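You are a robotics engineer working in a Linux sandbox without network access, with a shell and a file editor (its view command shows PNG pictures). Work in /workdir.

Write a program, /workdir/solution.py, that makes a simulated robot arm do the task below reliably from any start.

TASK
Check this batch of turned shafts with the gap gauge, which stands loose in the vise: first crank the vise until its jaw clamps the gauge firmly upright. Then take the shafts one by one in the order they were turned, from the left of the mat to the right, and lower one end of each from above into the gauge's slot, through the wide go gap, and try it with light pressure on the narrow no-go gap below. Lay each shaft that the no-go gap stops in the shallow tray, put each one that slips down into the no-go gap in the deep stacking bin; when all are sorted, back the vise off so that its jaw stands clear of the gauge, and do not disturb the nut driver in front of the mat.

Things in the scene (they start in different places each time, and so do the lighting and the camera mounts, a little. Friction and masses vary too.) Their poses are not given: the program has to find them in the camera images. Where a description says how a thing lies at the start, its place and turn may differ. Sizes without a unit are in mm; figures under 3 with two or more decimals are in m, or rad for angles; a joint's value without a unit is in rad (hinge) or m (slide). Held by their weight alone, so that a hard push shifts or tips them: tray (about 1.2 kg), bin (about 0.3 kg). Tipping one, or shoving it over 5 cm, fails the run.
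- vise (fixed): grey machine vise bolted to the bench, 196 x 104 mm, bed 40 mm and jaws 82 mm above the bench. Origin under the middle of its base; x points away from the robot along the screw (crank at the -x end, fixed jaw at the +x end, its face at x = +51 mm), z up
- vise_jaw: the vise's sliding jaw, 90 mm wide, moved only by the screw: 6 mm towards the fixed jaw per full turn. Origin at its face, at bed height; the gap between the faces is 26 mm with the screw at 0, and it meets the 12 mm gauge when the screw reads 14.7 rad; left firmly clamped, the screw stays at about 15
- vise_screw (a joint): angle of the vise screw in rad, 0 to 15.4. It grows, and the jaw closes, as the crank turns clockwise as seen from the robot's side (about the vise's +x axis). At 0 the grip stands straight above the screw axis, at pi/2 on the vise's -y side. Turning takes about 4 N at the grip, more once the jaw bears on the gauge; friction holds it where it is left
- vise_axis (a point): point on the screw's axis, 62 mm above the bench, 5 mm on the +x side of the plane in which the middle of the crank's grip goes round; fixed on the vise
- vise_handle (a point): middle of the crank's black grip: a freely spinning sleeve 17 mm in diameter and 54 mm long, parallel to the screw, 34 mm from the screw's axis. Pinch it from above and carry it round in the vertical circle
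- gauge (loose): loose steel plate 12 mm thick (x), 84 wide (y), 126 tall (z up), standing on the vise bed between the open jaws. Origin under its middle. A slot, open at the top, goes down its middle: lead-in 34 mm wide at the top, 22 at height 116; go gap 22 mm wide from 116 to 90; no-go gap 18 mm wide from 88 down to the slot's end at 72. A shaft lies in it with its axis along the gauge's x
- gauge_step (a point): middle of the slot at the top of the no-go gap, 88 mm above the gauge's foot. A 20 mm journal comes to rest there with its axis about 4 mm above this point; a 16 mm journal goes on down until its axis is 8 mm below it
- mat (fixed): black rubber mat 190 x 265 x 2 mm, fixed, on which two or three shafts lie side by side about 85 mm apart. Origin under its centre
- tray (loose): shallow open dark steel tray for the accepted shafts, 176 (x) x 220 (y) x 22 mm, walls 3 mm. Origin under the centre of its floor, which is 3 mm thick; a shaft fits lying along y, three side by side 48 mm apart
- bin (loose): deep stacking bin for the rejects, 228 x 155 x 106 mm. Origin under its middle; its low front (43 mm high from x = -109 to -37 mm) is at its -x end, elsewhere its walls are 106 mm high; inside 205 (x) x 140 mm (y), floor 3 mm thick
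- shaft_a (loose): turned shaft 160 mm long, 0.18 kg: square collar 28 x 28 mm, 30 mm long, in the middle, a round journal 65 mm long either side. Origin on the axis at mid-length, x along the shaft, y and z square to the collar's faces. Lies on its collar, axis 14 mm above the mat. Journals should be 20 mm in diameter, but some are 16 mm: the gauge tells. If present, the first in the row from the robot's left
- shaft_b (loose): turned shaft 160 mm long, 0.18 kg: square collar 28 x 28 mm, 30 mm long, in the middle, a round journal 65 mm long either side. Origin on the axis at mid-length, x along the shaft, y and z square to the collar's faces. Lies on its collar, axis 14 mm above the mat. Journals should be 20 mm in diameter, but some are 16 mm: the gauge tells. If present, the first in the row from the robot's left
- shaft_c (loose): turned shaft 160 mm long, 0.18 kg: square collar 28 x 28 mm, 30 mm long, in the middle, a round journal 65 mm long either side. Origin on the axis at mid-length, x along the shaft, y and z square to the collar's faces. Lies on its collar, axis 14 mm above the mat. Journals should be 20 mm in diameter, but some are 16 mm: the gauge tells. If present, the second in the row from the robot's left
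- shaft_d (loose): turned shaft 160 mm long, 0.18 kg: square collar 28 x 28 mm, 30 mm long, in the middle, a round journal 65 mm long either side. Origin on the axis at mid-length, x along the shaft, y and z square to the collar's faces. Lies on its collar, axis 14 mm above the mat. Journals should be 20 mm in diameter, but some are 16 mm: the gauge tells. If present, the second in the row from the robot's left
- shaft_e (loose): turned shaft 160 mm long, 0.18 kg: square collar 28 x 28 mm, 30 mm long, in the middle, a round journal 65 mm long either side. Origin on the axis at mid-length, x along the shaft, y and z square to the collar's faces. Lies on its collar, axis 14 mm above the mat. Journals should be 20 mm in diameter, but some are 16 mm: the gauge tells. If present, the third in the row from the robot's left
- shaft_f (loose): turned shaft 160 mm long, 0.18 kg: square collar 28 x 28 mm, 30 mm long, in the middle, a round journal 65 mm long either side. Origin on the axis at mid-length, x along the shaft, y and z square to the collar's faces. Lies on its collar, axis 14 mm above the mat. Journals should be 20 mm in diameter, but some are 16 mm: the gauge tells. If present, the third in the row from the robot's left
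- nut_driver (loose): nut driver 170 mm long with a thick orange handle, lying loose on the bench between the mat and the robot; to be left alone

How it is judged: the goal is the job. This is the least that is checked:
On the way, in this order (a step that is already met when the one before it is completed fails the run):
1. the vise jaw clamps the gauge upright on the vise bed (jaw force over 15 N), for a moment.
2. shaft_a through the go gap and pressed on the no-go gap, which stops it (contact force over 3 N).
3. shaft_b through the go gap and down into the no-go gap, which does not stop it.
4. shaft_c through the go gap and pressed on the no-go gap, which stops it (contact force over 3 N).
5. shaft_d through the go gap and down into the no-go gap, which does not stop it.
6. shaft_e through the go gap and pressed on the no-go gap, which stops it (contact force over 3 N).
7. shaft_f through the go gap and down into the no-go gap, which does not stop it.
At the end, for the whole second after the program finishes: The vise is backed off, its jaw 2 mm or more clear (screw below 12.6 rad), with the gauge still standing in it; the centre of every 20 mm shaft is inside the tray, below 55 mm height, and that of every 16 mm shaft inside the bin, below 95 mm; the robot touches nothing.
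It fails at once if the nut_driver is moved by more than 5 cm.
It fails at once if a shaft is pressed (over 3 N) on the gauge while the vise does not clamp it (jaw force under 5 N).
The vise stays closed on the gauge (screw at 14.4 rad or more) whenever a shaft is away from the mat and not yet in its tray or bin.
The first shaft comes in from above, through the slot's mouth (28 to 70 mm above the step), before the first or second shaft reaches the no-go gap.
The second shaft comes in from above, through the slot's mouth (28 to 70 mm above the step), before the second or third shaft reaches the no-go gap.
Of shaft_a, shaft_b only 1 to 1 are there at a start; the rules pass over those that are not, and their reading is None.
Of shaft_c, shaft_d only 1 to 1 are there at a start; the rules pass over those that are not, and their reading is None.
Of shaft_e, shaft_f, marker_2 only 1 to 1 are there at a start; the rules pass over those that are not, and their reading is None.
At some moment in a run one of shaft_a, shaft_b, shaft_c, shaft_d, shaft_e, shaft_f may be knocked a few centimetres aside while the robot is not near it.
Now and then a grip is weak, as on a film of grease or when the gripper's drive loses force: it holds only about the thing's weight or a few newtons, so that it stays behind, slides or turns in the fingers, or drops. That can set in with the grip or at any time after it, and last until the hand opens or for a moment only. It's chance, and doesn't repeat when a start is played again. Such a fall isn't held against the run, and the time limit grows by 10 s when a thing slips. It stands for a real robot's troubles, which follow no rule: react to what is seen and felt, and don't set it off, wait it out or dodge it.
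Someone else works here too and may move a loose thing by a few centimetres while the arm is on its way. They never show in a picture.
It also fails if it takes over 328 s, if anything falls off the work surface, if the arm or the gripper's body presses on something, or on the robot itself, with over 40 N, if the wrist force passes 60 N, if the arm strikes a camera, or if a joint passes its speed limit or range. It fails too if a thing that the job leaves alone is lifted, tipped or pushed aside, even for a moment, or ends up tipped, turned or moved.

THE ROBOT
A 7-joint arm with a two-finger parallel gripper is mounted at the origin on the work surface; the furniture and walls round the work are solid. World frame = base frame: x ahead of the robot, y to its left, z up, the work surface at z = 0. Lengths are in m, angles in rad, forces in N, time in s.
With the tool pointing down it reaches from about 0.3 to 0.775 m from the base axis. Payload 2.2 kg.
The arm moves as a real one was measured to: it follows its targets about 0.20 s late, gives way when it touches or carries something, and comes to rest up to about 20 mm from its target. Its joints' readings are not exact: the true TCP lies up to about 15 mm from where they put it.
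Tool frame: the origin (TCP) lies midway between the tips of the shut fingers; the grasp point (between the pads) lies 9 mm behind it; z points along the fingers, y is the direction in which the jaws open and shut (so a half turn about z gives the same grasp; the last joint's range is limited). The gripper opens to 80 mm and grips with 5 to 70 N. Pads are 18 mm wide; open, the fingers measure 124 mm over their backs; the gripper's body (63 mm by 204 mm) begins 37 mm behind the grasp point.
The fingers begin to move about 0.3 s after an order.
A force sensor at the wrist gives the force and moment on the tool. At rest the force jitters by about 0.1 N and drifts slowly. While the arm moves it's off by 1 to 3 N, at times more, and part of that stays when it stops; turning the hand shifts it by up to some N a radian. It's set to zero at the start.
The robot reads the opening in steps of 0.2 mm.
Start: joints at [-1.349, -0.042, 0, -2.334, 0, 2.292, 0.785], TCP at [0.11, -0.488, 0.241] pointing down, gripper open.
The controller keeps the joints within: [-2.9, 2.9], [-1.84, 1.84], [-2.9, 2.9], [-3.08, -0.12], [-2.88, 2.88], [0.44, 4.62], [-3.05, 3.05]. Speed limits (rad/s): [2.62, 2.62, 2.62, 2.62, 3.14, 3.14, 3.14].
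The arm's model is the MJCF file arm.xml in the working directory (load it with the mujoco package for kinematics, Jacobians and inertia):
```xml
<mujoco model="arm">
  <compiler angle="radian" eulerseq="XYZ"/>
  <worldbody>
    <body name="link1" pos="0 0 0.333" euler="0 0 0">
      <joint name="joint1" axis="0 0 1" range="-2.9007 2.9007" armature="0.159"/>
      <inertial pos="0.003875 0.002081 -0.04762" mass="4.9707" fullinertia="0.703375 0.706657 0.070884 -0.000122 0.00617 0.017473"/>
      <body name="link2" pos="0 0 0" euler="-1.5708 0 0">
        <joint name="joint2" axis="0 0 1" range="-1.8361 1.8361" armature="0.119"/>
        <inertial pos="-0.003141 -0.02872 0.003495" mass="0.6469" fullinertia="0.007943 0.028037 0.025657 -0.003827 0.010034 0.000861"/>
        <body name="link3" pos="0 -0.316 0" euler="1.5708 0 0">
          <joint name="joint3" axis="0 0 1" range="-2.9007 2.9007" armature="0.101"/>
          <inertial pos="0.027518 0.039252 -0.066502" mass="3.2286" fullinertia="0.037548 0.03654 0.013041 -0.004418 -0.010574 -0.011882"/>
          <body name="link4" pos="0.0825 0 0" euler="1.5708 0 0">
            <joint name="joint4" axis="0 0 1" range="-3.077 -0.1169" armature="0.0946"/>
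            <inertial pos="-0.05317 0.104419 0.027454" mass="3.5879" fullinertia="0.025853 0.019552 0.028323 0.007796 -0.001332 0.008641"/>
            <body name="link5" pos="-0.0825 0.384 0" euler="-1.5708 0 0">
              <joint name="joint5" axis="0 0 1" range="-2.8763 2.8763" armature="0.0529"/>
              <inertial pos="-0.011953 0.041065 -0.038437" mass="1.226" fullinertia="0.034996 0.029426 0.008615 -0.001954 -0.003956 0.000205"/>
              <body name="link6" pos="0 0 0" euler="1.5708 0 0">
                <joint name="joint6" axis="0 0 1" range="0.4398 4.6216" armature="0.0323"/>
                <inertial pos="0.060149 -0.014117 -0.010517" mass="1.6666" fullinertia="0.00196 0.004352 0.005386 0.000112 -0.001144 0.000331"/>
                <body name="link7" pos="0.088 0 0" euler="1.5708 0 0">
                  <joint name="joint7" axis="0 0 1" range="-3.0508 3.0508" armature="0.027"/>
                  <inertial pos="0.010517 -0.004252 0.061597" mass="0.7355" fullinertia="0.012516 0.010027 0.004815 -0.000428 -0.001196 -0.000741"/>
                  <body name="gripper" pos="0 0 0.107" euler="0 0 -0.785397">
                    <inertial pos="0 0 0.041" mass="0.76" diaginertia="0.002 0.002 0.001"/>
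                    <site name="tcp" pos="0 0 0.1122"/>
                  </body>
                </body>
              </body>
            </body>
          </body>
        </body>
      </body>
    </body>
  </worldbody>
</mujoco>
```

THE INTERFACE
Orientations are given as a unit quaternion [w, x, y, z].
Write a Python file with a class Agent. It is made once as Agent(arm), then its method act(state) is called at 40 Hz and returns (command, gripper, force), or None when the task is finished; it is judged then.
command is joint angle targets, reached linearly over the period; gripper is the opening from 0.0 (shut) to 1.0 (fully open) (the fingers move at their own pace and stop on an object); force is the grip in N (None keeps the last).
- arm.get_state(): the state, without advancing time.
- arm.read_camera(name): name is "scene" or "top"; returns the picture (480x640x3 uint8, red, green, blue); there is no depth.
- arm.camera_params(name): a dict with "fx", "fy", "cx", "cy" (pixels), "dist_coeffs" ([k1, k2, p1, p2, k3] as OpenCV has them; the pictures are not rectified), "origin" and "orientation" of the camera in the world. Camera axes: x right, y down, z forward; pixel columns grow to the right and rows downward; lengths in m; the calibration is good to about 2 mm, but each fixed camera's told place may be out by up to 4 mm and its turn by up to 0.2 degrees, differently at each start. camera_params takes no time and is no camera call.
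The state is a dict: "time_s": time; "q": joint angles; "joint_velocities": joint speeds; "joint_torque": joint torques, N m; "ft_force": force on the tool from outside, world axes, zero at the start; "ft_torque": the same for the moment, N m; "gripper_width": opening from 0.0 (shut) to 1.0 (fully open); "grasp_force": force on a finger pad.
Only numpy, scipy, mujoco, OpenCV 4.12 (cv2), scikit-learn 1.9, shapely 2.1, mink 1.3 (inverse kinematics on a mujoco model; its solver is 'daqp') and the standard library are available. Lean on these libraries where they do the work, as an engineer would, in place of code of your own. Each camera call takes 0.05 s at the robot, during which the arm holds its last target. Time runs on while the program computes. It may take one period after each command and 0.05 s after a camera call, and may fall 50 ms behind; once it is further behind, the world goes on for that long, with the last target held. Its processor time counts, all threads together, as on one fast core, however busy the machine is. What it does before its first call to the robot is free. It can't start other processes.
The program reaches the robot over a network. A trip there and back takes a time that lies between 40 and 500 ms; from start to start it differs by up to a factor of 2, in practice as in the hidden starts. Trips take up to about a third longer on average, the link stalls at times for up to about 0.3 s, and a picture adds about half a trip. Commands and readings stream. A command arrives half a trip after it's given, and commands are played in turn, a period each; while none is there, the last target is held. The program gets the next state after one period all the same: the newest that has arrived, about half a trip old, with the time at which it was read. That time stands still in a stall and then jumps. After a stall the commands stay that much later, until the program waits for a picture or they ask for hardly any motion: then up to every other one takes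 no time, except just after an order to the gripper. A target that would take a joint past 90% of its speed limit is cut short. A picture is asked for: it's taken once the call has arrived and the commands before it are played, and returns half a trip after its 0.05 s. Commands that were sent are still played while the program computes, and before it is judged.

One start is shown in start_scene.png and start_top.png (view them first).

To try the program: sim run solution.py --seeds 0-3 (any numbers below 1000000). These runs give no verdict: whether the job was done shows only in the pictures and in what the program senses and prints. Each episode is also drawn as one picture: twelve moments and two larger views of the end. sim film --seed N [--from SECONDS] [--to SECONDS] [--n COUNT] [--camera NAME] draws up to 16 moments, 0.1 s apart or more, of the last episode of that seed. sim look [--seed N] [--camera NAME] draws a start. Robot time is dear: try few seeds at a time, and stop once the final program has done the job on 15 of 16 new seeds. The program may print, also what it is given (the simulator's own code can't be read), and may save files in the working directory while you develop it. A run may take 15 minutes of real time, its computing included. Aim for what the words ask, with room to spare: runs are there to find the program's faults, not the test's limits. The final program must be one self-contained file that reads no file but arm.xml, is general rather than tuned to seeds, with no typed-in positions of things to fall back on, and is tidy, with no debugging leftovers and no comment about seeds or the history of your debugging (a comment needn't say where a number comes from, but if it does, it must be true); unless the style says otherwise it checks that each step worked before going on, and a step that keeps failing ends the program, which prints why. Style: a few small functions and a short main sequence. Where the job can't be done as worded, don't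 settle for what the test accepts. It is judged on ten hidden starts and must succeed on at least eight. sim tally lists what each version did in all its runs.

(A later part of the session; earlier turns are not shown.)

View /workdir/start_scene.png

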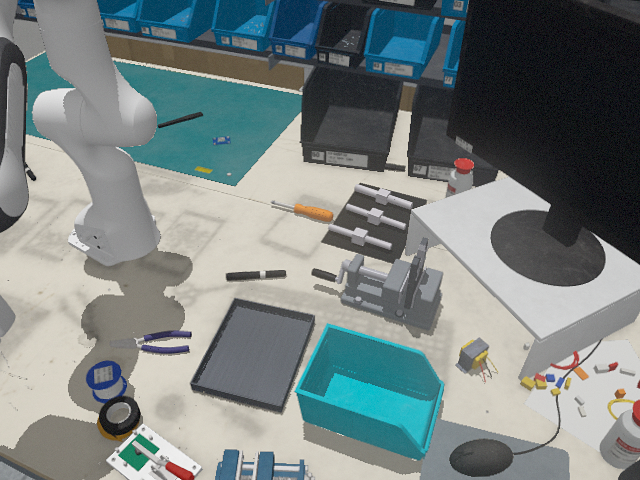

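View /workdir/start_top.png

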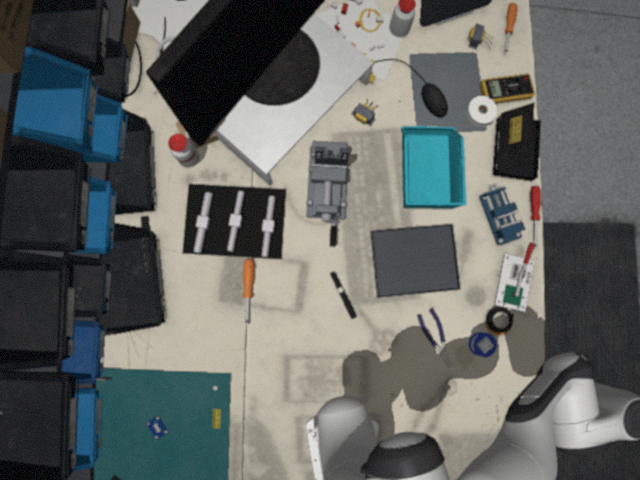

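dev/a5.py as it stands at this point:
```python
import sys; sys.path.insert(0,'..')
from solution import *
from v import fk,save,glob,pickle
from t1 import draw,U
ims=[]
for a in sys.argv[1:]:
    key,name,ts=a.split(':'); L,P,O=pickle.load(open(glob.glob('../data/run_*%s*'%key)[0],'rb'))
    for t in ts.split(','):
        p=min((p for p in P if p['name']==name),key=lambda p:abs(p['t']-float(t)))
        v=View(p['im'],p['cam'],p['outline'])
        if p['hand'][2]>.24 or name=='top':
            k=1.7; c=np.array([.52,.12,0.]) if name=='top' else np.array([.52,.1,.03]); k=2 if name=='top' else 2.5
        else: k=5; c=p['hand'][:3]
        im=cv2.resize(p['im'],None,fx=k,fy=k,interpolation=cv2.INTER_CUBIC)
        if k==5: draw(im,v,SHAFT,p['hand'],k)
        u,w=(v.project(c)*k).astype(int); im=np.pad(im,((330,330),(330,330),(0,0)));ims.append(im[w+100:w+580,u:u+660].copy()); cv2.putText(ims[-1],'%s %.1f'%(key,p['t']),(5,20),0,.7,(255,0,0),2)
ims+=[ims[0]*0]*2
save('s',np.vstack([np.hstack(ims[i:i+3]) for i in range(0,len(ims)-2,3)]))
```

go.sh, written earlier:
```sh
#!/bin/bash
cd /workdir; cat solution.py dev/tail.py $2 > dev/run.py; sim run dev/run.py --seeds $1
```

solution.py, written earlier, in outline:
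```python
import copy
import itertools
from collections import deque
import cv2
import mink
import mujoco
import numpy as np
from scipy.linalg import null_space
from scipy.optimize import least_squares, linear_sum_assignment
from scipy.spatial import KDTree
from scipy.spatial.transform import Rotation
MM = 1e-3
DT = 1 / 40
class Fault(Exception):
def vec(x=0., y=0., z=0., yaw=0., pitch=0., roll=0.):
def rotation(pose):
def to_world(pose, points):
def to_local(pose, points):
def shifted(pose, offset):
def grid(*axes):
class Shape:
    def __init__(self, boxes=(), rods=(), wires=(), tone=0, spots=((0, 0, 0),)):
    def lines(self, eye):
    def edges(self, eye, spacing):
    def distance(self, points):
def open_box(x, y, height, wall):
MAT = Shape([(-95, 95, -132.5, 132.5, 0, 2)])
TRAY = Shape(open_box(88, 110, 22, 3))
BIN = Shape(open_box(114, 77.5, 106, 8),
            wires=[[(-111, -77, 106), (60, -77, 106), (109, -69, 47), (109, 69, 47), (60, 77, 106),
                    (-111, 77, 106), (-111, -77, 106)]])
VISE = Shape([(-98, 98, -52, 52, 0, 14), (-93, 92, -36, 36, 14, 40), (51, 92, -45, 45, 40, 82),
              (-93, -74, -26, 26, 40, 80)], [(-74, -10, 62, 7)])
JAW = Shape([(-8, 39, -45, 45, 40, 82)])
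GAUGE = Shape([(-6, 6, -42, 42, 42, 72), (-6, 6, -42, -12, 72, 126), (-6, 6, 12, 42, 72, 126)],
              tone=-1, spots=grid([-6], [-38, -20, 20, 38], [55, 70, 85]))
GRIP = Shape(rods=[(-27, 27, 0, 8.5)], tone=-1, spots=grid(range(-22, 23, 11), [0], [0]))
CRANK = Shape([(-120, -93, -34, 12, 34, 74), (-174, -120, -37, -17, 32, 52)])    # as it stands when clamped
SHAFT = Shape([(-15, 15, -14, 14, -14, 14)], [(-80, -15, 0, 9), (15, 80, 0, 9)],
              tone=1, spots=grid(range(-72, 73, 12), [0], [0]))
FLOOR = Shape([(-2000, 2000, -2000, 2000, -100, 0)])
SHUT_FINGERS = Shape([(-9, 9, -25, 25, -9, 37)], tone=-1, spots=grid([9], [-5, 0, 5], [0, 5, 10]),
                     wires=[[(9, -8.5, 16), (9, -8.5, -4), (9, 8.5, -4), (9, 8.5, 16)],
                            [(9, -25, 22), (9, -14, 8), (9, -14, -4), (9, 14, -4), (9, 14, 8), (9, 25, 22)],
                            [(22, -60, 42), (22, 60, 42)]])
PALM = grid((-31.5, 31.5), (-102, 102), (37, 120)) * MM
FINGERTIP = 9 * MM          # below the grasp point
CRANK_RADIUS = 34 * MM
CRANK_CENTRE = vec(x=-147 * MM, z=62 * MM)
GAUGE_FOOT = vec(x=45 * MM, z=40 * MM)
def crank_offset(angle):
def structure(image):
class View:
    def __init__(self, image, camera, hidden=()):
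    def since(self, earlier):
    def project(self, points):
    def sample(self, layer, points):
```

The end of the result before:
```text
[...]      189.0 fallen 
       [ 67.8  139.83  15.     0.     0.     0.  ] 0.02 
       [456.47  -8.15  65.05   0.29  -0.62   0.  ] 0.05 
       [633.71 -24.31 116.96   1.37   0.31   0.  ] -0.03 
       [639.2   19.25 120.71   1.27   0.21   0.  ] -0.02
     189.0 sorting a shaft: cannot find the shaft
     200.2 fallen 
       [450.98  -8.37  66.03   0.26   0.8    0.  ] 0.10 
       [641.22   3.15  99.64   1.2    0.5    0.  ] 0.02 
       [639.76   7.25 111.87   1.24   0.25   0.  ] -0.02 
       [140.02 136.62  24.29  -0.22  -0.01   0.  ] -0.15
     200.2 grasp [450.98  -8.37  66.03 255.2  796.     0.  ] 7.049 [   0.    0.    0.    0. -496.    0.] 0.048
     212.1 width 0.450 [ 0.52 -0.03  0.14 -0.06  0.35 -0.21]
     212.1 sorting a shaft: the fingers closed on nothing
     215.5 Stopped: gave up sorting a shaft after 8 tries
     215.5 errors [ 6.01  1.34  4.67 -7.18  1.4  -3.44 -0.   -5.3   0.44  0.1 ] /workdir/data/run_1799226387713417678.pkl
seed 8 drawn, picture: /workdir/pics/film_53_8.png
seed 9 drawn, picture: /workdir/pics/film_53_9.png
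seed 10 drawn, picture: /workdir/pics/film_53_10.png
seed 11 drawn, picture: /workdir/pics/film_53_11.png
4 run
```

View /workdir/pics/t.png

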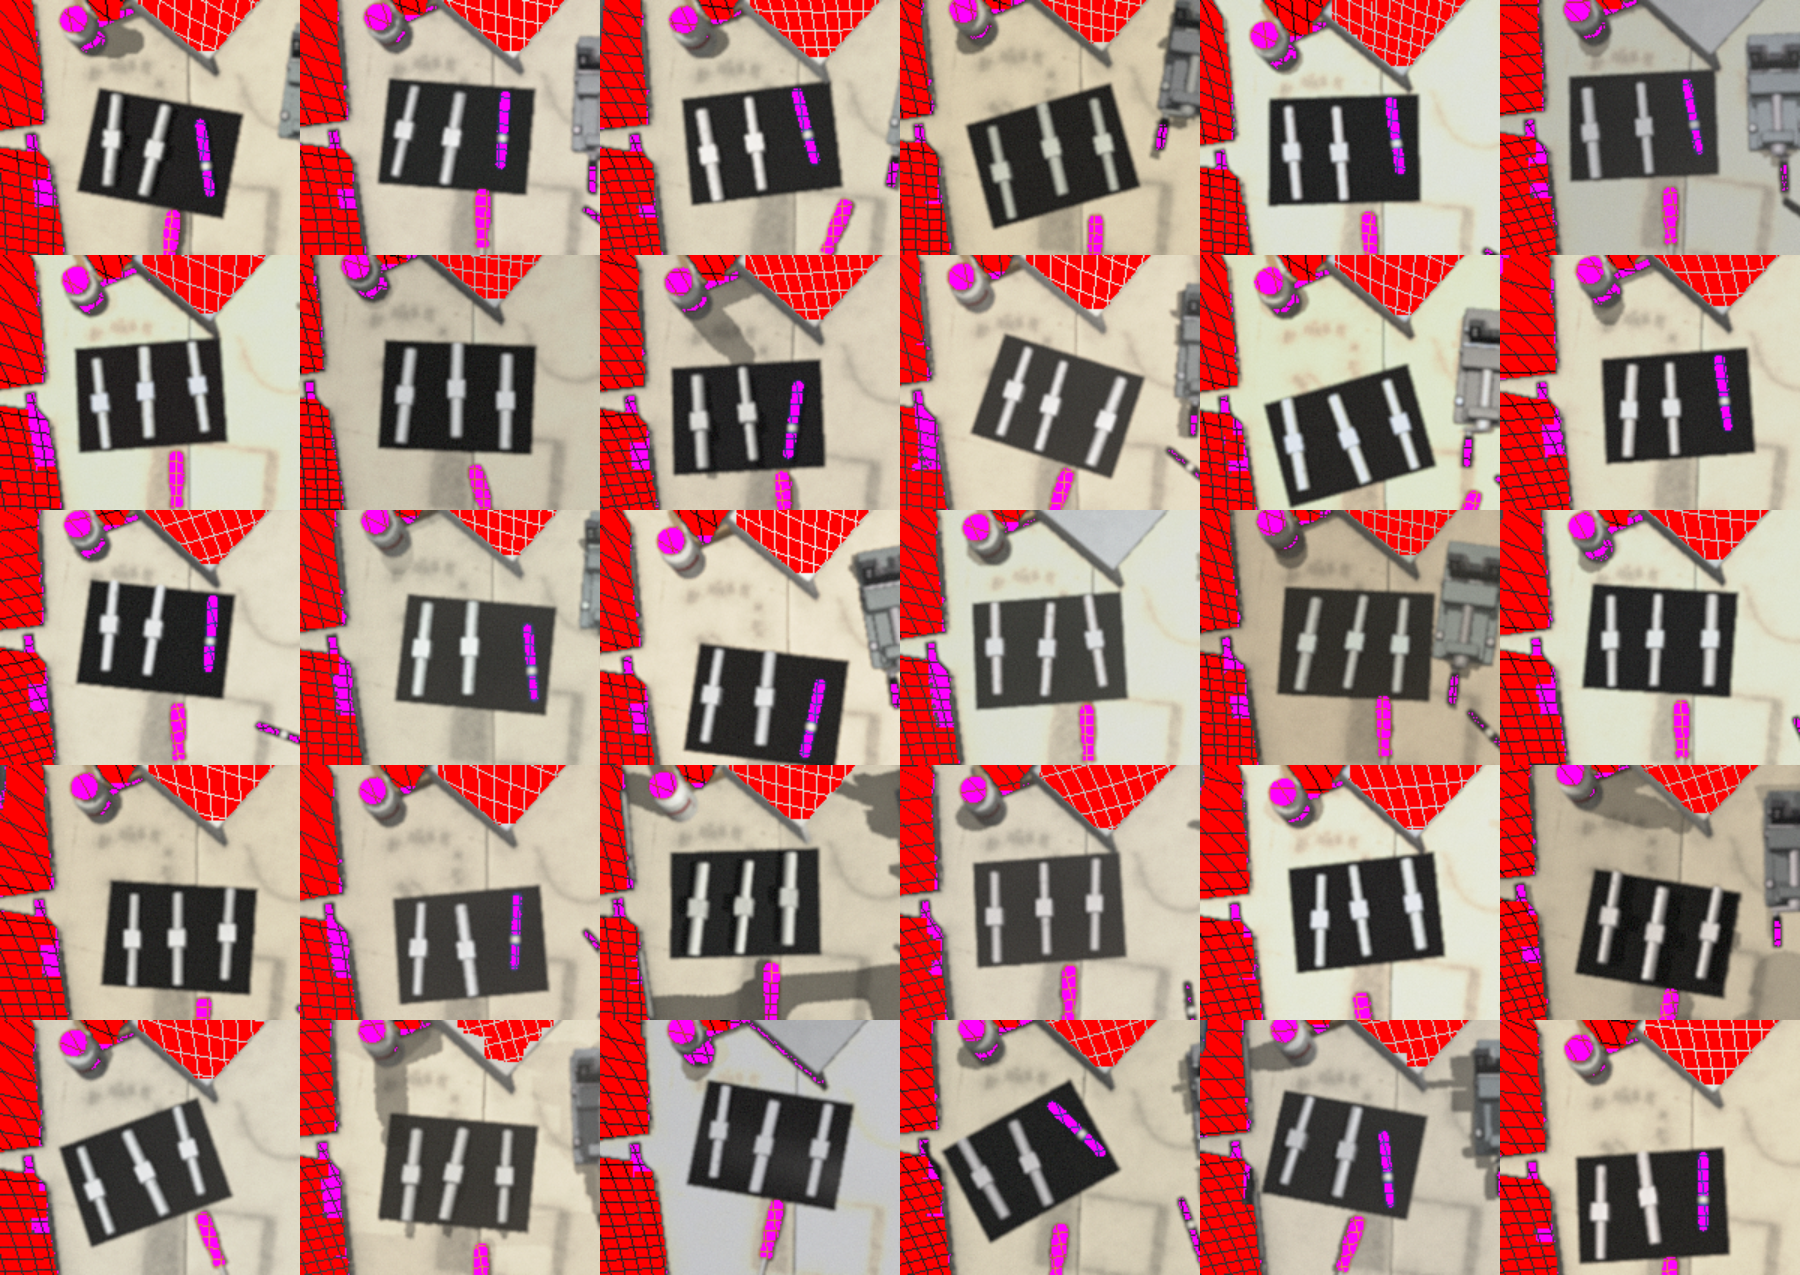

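```bash
cd /workdir/dev && python a5.py 1799226346605829605:top:116,132,141,183,202 1799226346605829605:scene:183 1799226387713417678:top:45,64,84,121 1799226387713417678:scene:64,121
```

View /workdir/pics/s.png

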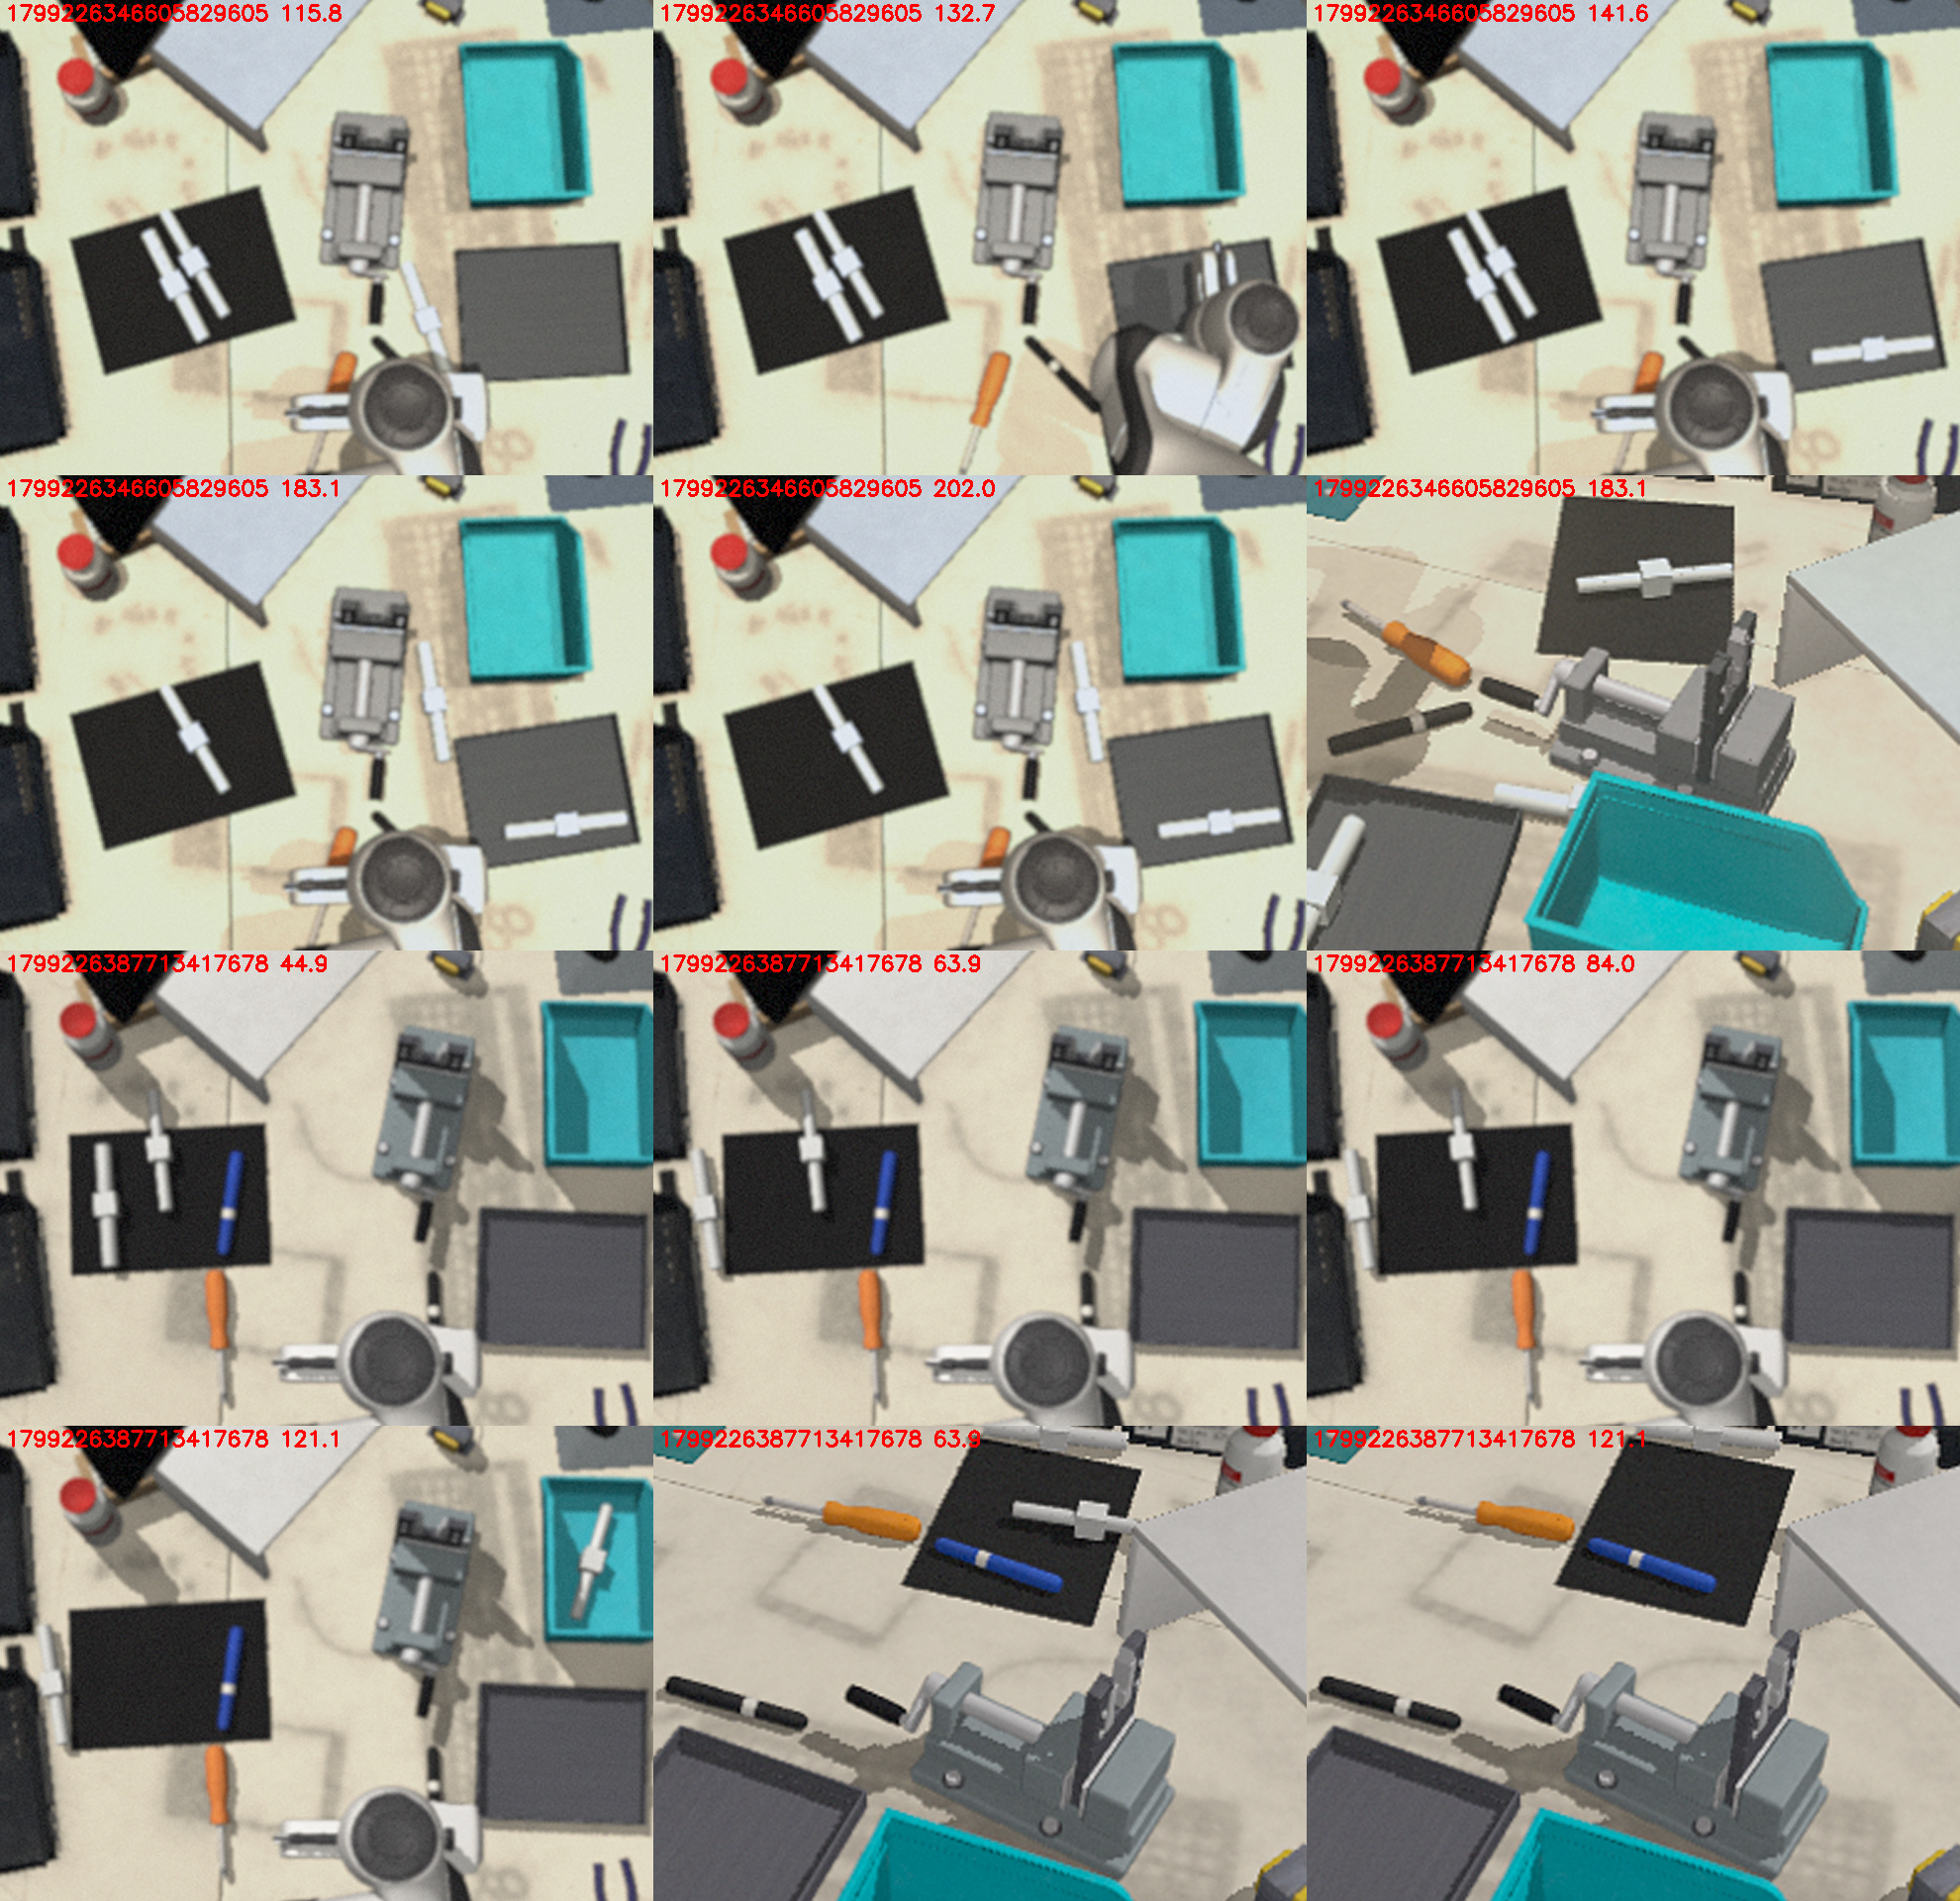

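```bash
cd /workdir/dev && cat x1.py x2.py; python - <<'E'
import pickle,glob
for f in sorted(glob.glob('../data/run_*')):
    L,P,O=pickle.load(open(f,'rb')); print(f[-12:],[o for o in O if 'clamp' in o or 'angle' in o][:12], len(O))
E
```

```text

def job(robot):
    bench = Bench(robot)
    robot.opening=0
    print('vise',bench.vise*1e3)
    for p in (vec(.4,-.15,.2,-1.0),vec(.36,.08,.2,-1.1),vec(.36,.08,.2,2.04),vec(.36,.08,.2,.47),vec(.36,.08,.2,-1.1),vec(.36,.08,.06,-1.1),vec(.36,.08,.34,-1.1),vec(.45,.08,.3,0,-1.0),vec(.36,.08,.2,-1.1)):
        yield from robot.move(p); yield from robot.settle(.01)
        robot.look('top'); v=robot.look('scene',False)
        h=robot.hand.copy()
        if h[3]>1.5: h[3]-=np.pi
        g,s=fit([v],SHUT_FINGERS,h,vec(.024,.024)); print(h*1e3,(g-h)[:2]*1e3,s)
    angle, centre = yield from take_crank(robot, bench)
    print('held',to_local(bench.vise,robot.hand[:3])*1e3,angle); robot.look('top'); robot.look('scene')
    angle = yield from turn_crank(robot, bench, angle, centre, lambda a,f: .7 if a<angle+4 else None)
    print(robot.debug)

def job(robot):
    global CLAMP_FORCE
    bench = Bench(robot)
    yield from calibrate(robot, bench)
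    def watch(n):
        for k in range(n):
            V=[robot.look('top'),robot.look('scene')]
            c=shifted(bench.vise,CRANK_CENTRE);A=np.arange(1.8,3.2,.003); print('angle',A[scorer(V,GRIP,c)(shifted(c,crank_offset(A))).argmax()]+4*np.pi)
            yield from robot.wait(1+k)
    for CLAMP_FORCE in (22.,34.):
        angle, centre = yield from take_crank(robot, bench)
        yield from turn_crank(robot, bench, angle, centre, lambda a,f: None if f>CLAMP_FORCE else (.4 if -.6<wrap(15-a)<.9 else 1.))
        yield from robot.travel(LOOKOUT,.02)
        yield from watch(7)
        yield from survey(robot,bench)
03582725.pkl ["  29.7 clamping the gauge: the crank's grip slipped in the fingers", "  54.3 clamping the gauge: the crank's grip slipped in the fingers", '  71.3 clamping the gauge: the crank is stuck', '  96.6 clamp 8.529 14.726'] 12
06873314.pkl [] 13
64189928.pkl ['  47.6 clamp 14.920 14.786'] 25
22177852.pkl [] 7
88063582.pkl ['  44.5 angle 14.861', '  46.0 angle 14.858', '  48.4 angle 14.831', '  52.0 angle 14.813', '  56.5 angle 14.813', '  62.0 angle 14.804', '  68.4 angle 14.795', '  92.9 angle 14.957', '  94.6 angle 14.936', '  97.0 angle 14.930', ' 100.4 angle 14.882', ' 105.2 angle 14.861'] 21
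00048894.pkl ['  46.9 clamp 14.924 14.806'] 36
81051341.pkl ['  47.7 clamp 14.901 14.926'] 43
46078859.pkl ['  42.3 clamp 14.893 14.926'] 37
63840727.pkl ['  46.7 clamp 14.897 14.786'] 53
72859224.pkl ['  46.4 clamp 14.925 14.826'] 37
53103160.pkl ['  46.1 clamp 14.905 14.806'] 45
43788395.pkl ['  43.8 clamp 14.906 14.826'] 62
74410130.pkl ['  45.0 clamp 14.895 14.826'] 73
27345157.pkl ['  45.5 clamp 14.896 14.766'] 36
21819715.pkl ['  51.0 clamp 14.907 14.746'] 41
05829605.pkl ['  46.7 clamp 14.891 14.806'] 55
13417678.pkl ['  44.9 clamp 8.622 14.866'] 54
```

```bash
cd /workdir/dev && cat > b7.py <<'E'
import sys; sys.path.insert(0,'..')
import pickle,glob
from solution import *
np.set_printoptions(precision=3,suppress=True,linewidth=200)
for f in sorted(glob.glob('../data/run_*'))[-int(sys.argv[1]):]:
    L,P,O=pickle.load(open(f,'rb'))
    V=lambda p:View(p['im'],dict(P[-1 if P[-1]['name']==p['name'] else -2]['cam']) if p['name']=='scene' else p['cam'],p['outline'])
    sc=[p for p in P if p['name']=='scene'][-1]['cam']
    V=lambda p:View(p['im'],sc if p['name']=='scene' else p['cam'],p['outline'])
    vs=[V(P[0]),V(P[1])]; th=find_things(vs[0]); vise=fit(vs,VISE,th['vise'],vec(6*MM,6*MM,yaw=.04))[0]
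    c=shifted(vise,CRANK_CENTRE);A=np.arange(1.8,3.2,.003); out=[]
    for a,b in zip(P,P[1:]):
        if a['name']=='top' and b['name']=='scene' and a['hand'][2]>.25 and a['t']>35:
            s=scorer([V(a),V(b)],GRIP,c)(shifted(c,crank_offset(A))); out.append('%.0f:%.3f'%(a['t'],A[s.argmax()]+4*np.pi))
    print(f[-12:],*out)
E
python b7.py 8
```

```text
72859224.pkl 46:14.819 74:14.690 111:14.648 145:14.633 161:15.566
53103160.pkl 46:14.816 71:14.753 105:14.729 141:14.726 175:14.705 190:15.539
43788395.pkl 44:14.834 81:14.774 119:14.759 155:14.759 190:14.747 226:14.759 241:15.764
74410130.pkl 45:14.813 70:14.753 93:14.705 128:14.690 156:14.612 198:14.612 249:14.612 284:14.600 321:14.612
27345157.pkl 46:14.774 74:14.705 101:14.693 135:14.672
21819715.pkl 51:14.753 75:14.696 109:14.690 145:14.687
05829605.pkl 47:14.813 72:14.735 87:14.711 116:14.774 142:14.705 166:14.705 183:14.690 202:14.690
13417678.pkl 45:14.852 64:14.801 84:14.780 121:14.729 132:14.738 143:14.726 154:14.723 166:14.729 177:14.723 189:14.729 200:14.720
```

```bash
cd /workdir/dev && python - <<'E'
import pickle,glob,numpy as np
for key in ('53103160','43788395','72859224'):
    L,P,O=pickle.load(open(glob.glob('../data/run_*%s*'%key)[0],'rb'))
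    D=np.array([(l['time_s'],*l['debug'][:4]) for l in L if l['debug'] is not None and l['debug'][0]>1])
    a=D[(D[:,0]<60)&(D[:,1]>14.35)]; b=D[D[:,0]>100][:110]
    print(key,'in ',' '.join('%.2f:%.1f'%(x[1],x[3]) for x in a[::5]))
    print(key,'out',' '.join('%.2f:%.1f'%(x[1],x[3]) for x in b[::4]))
E
cat > x3.py <<'E'

def job(robot):
    bench = Bench(robot)
    yield from calibrate(robot, bench)
    yield from clamp(robot, bench)
    c=shifted(bench.vise,CRANK_CENTRE);A=np.arange(1.8,3.2,.003)
    while robot.state['time_s'] < 255:
        V=[robot.look('top'),robot.look('scene')]
        print('angle',A[scorer(V,GRIP,c)(shifted(c,crank_offset(A))).argmax()]+4*np.pi)
        yield from robot.wait(15)
    g = shifted(bench.gauge, vec(y=28*MM, z=112*MM, yaw=-np.pi/2))
    robot.opening = 40*MM
    yield from robot.travel(g+vec(z=30*MM)); yield from robot.move(g,.03,limit=8.); yield from robot.settle()
    yield from robot.grip(0.); print('w', robot.width*1e3); robot.tare(); z0=robot.hand[2]
    for k in range(40):
        yield from robot.move(robot.target+vec(z=2.5*MM),limit=55.,trimming=False)
        print('pull',robot.force,(robot.hand[2]-z0)*1e3)
        if robot.force[2]<-42 or robot.hand[2]-z0>.012: break
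    yield from robot.move(robot.hand,limit=60.,trimming=False); yield from robot.wait(.6,limit=60.,trimming=False); yield from robot.grip(40*MM)
    yield from robot.move(robot.target+vec(z=.06))
E
./go.sh 9 dev/x3.py | cut -c1-200
```

```text
53103160 in  14.36:3.2 14.50:3.7 14.63:3.3 14.73:4.6 14.74:7.4 14.74:7.9 14.74:8.3 14.76:9.2 14.77:10.1 14.78:10.9 14.79:11.9 14.80:12.9 14.81:13.5 14.81:14.2 14.83:15.3 14.84:16.1 14.85:17.1 14.86:18.2 14.87:19.0 14.88:19.8 14.89:20.7 14.90:21.5
53103160 out 14.71:1.4 14.71:1.4 14.71:1.4 14.71:1.4 14.70:1.0 14.70:-1.7 14.70:-3.8 14.68:-5.1 14.65:-5.5 14.59:-5.6 14.52:-5.4 14.45:-5.6 14.36:-5.9 14.30:-5.7 14.20:-5.7 14.12:-5.7 14.03:-5.7 13.94:-5.6 13.88:-5.9 13.81:-5.8 13.72:-5.5 13.65:-5.4 13.60:-5.8 13.49:-5.5 13.42:-5.5 13.33:-5.4 13.27:-5.0 13.18:-4.9
43788395 in  14.37:3.3 14.50:3.8 14.58:3.4 14.63:3.2 14.67:3.3 14.70:4.3 14.71:5.4 14.72:6.0 14.73:7.1 14.74:8.0 14.75:8.5 14.76:9.3 14.77:10.2 14.78:11.2 14.79:12.0 14.79:12.9 14.81:13.8 14.82:14.4 14.82:15.4 14.83:16.2 14.84:16.9 14.85:17.7 14.86:18.5 14.87:18.9 14.88:19.8 14.89:20.4 14.90:21.1 14.90:21.9
43788395 out 14.73:1.4 14.73:1.5 14.73:1.5 14.73:1.0 14.72:-1.1 14.72:-3.0 14.71:-4.7 14.70:-5.3 14.66:-5.7 14.60:-5.9 14.51:-6.0 14.43:-5.8 14.36:-5.8 14.29:-5.9 14.21:-5.9 14.13:-5.9 14.07:-5.7 13.97:-5.8 13.89:-6.0 13.82:-5.9 13.75:-5.7 13.65:-5.6 13.57:-5.5 13.49:-5.5 13.42:-5.2 13.34:-5.1 13.26:-5.0 13.17:-4.8
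72859224 in  14.37:3.2 14.54:3.0 14.67:3.0 14.77:6.8 14.78:9.8 14.78:10.7 14.78:10.9 14.79:11.4 14.80:12.2 14.82:13.3 14.83:14.3 14.84:15.2 14.85:16.2 14.86:17.1 14.87:18.0 14.88:18.8 14.90:19.9 14.91:20.7 14.92:21.5
72859224 out 14.68:-1.2 14.68:-1.1 14.68:-1.0 14.68:-1.1 14.68:-1.9 14.67:-3.5 14.66:-4.8 14.64:-5.1 14.57:-5.4 14.49:-5.6 14.42:-5.6 14.34:-5.5 14.25:-5.6 14.18:-5.6 14.08:-5.7 14.02:-5.6 13.93:-5.6 13.85:-5.4 13.76:-5.1 13.69:-5.7 13.61:-5.3 13.55:-5.6 13.48:-5.8 13.39:-5.3 13.30:-5.2 13.22:-5.2 13.14:-5.3 13.09:-4.9
seed 9: ran (295.09 s, 3.23 s of it while the program computed)
  peaks (forces smoothed over 0.04 s; joint_speed as a share of its limit): {'wrist_N': 44.06, 'joint_speed': 0.67}; upsets: ['tray was moved 22 mm at 4.1 s', 'shaft_d knocked at 37.9 s']
  printed:
       0.0 DIAMETERS [19.5, 16.5]
       8.8 touch 2.827
      11.8 sight [1.07 9.47] 0.455
      13.7 sight [-1.87  1.57] 0.325
      17.2 sight [ 1.64 -3.56] 0.502
      46.5 centre [-0.    0.54  2.31]
      51.5 clamp 14.910 14.766
      51.5 angle 14.777
      68.0 angle 14.711
      83.6 angle 14.711
      99.1 angle 14.690
     114.7 angle 14.690
     130.2 angle 14.687
     145.7 angle 14.696
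     161.2 angle 14.681
     176.8 angle 14.687
     192.3 angle 14.687
     207.9 angle 14.690
     223.5 angle 14.690
     239.0 angle 14.690
     254.5 angle 14.690
     276.1 w 12.155
     276.6 pull [ 0.13 -0.16 -0.41] 0.012
     277.0 pull [ 0.62 -0.12 -1.47] 0.048
     277.5 pull [ 0.83 -0.06 -2.3 ] 0.078
     278.0 pull [ 1.53  0.03 -4.83] 0.165
     278.5 pull [ 2.29 -0.04 -6.45] 0.216
     278.9 pull [ 3.23 -0.06 -8.5 ] 0.279
     279.4 pull [  4.02  -0.05 -10.32] 0.336
     279.9 pull [  4.67  -0.05 -12.2 ] 0.386
     280.4 pull [  5.65  -0.12 -14.15] 0.451
     280.8 pull [  6.37  -0.16 -15.69] 0.493
     281.3 pull [  7.02  -0.08 -17.58] 0.553
     281.8 pull [  7.19  -0.09 -18.35] 0.574
     282.3 pull [  7.56  -0.17 -19.97] 0.634
     282.7 pull [  7.78  -0.55 -21.54] 0.680
     283.2 pull [  8.    -0.59 -22.64] 0.720
     283.6 pull [  8.25  -0.53 -23.76] 0.751
     284.1 pull [  8.36  -0.65 -25.11] 0.800
     284.6 pull [  8.72  -0.63 -26.55] 0.853
     285.1 pull [  8.93  -0.66 -27.9 ] 0.903
     285.6 pull [  9.13  -0.61 -29.12] 0.941
     286.1 pull [  9.25  -0.82 -30.3 ] 0.990
     286.5 pull [  9.44  -0.88 -31.62] 1.025
     287.0 pull [  9.67  -0.79 -33.03] 1.076
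     287.5 pull [  9.69  -0.86 -34.36] 1.122
     287.9 pull [  9.82  -0.88 -35.74] 1.160
     288.4 pull [  9.97  -0.92 -36.87] 1.204
     288.9 pull [ 10.2   -0.82 -38.18] 1.256
     289.4 pull [ 10.25  -0.82 -39.39] 1.293
     289.9 pull [ 10.34  -0.9  -40.49] 1.324
     290.3 pull [ 10.5   -0.89 -41.73] 1.381
     290.8 pull [ 10.58  -0.84 -43.19] 1.431
     293.4 errors [ 5.    3.54  3.25 -2.34  1.9  -2.84  0.    0.97  4.59 -0.18] /workdir/data/run_1799226871162413057.pkl
seed 9 drawn, picture: /workdir/pics/film_54_9.png
1 run
```

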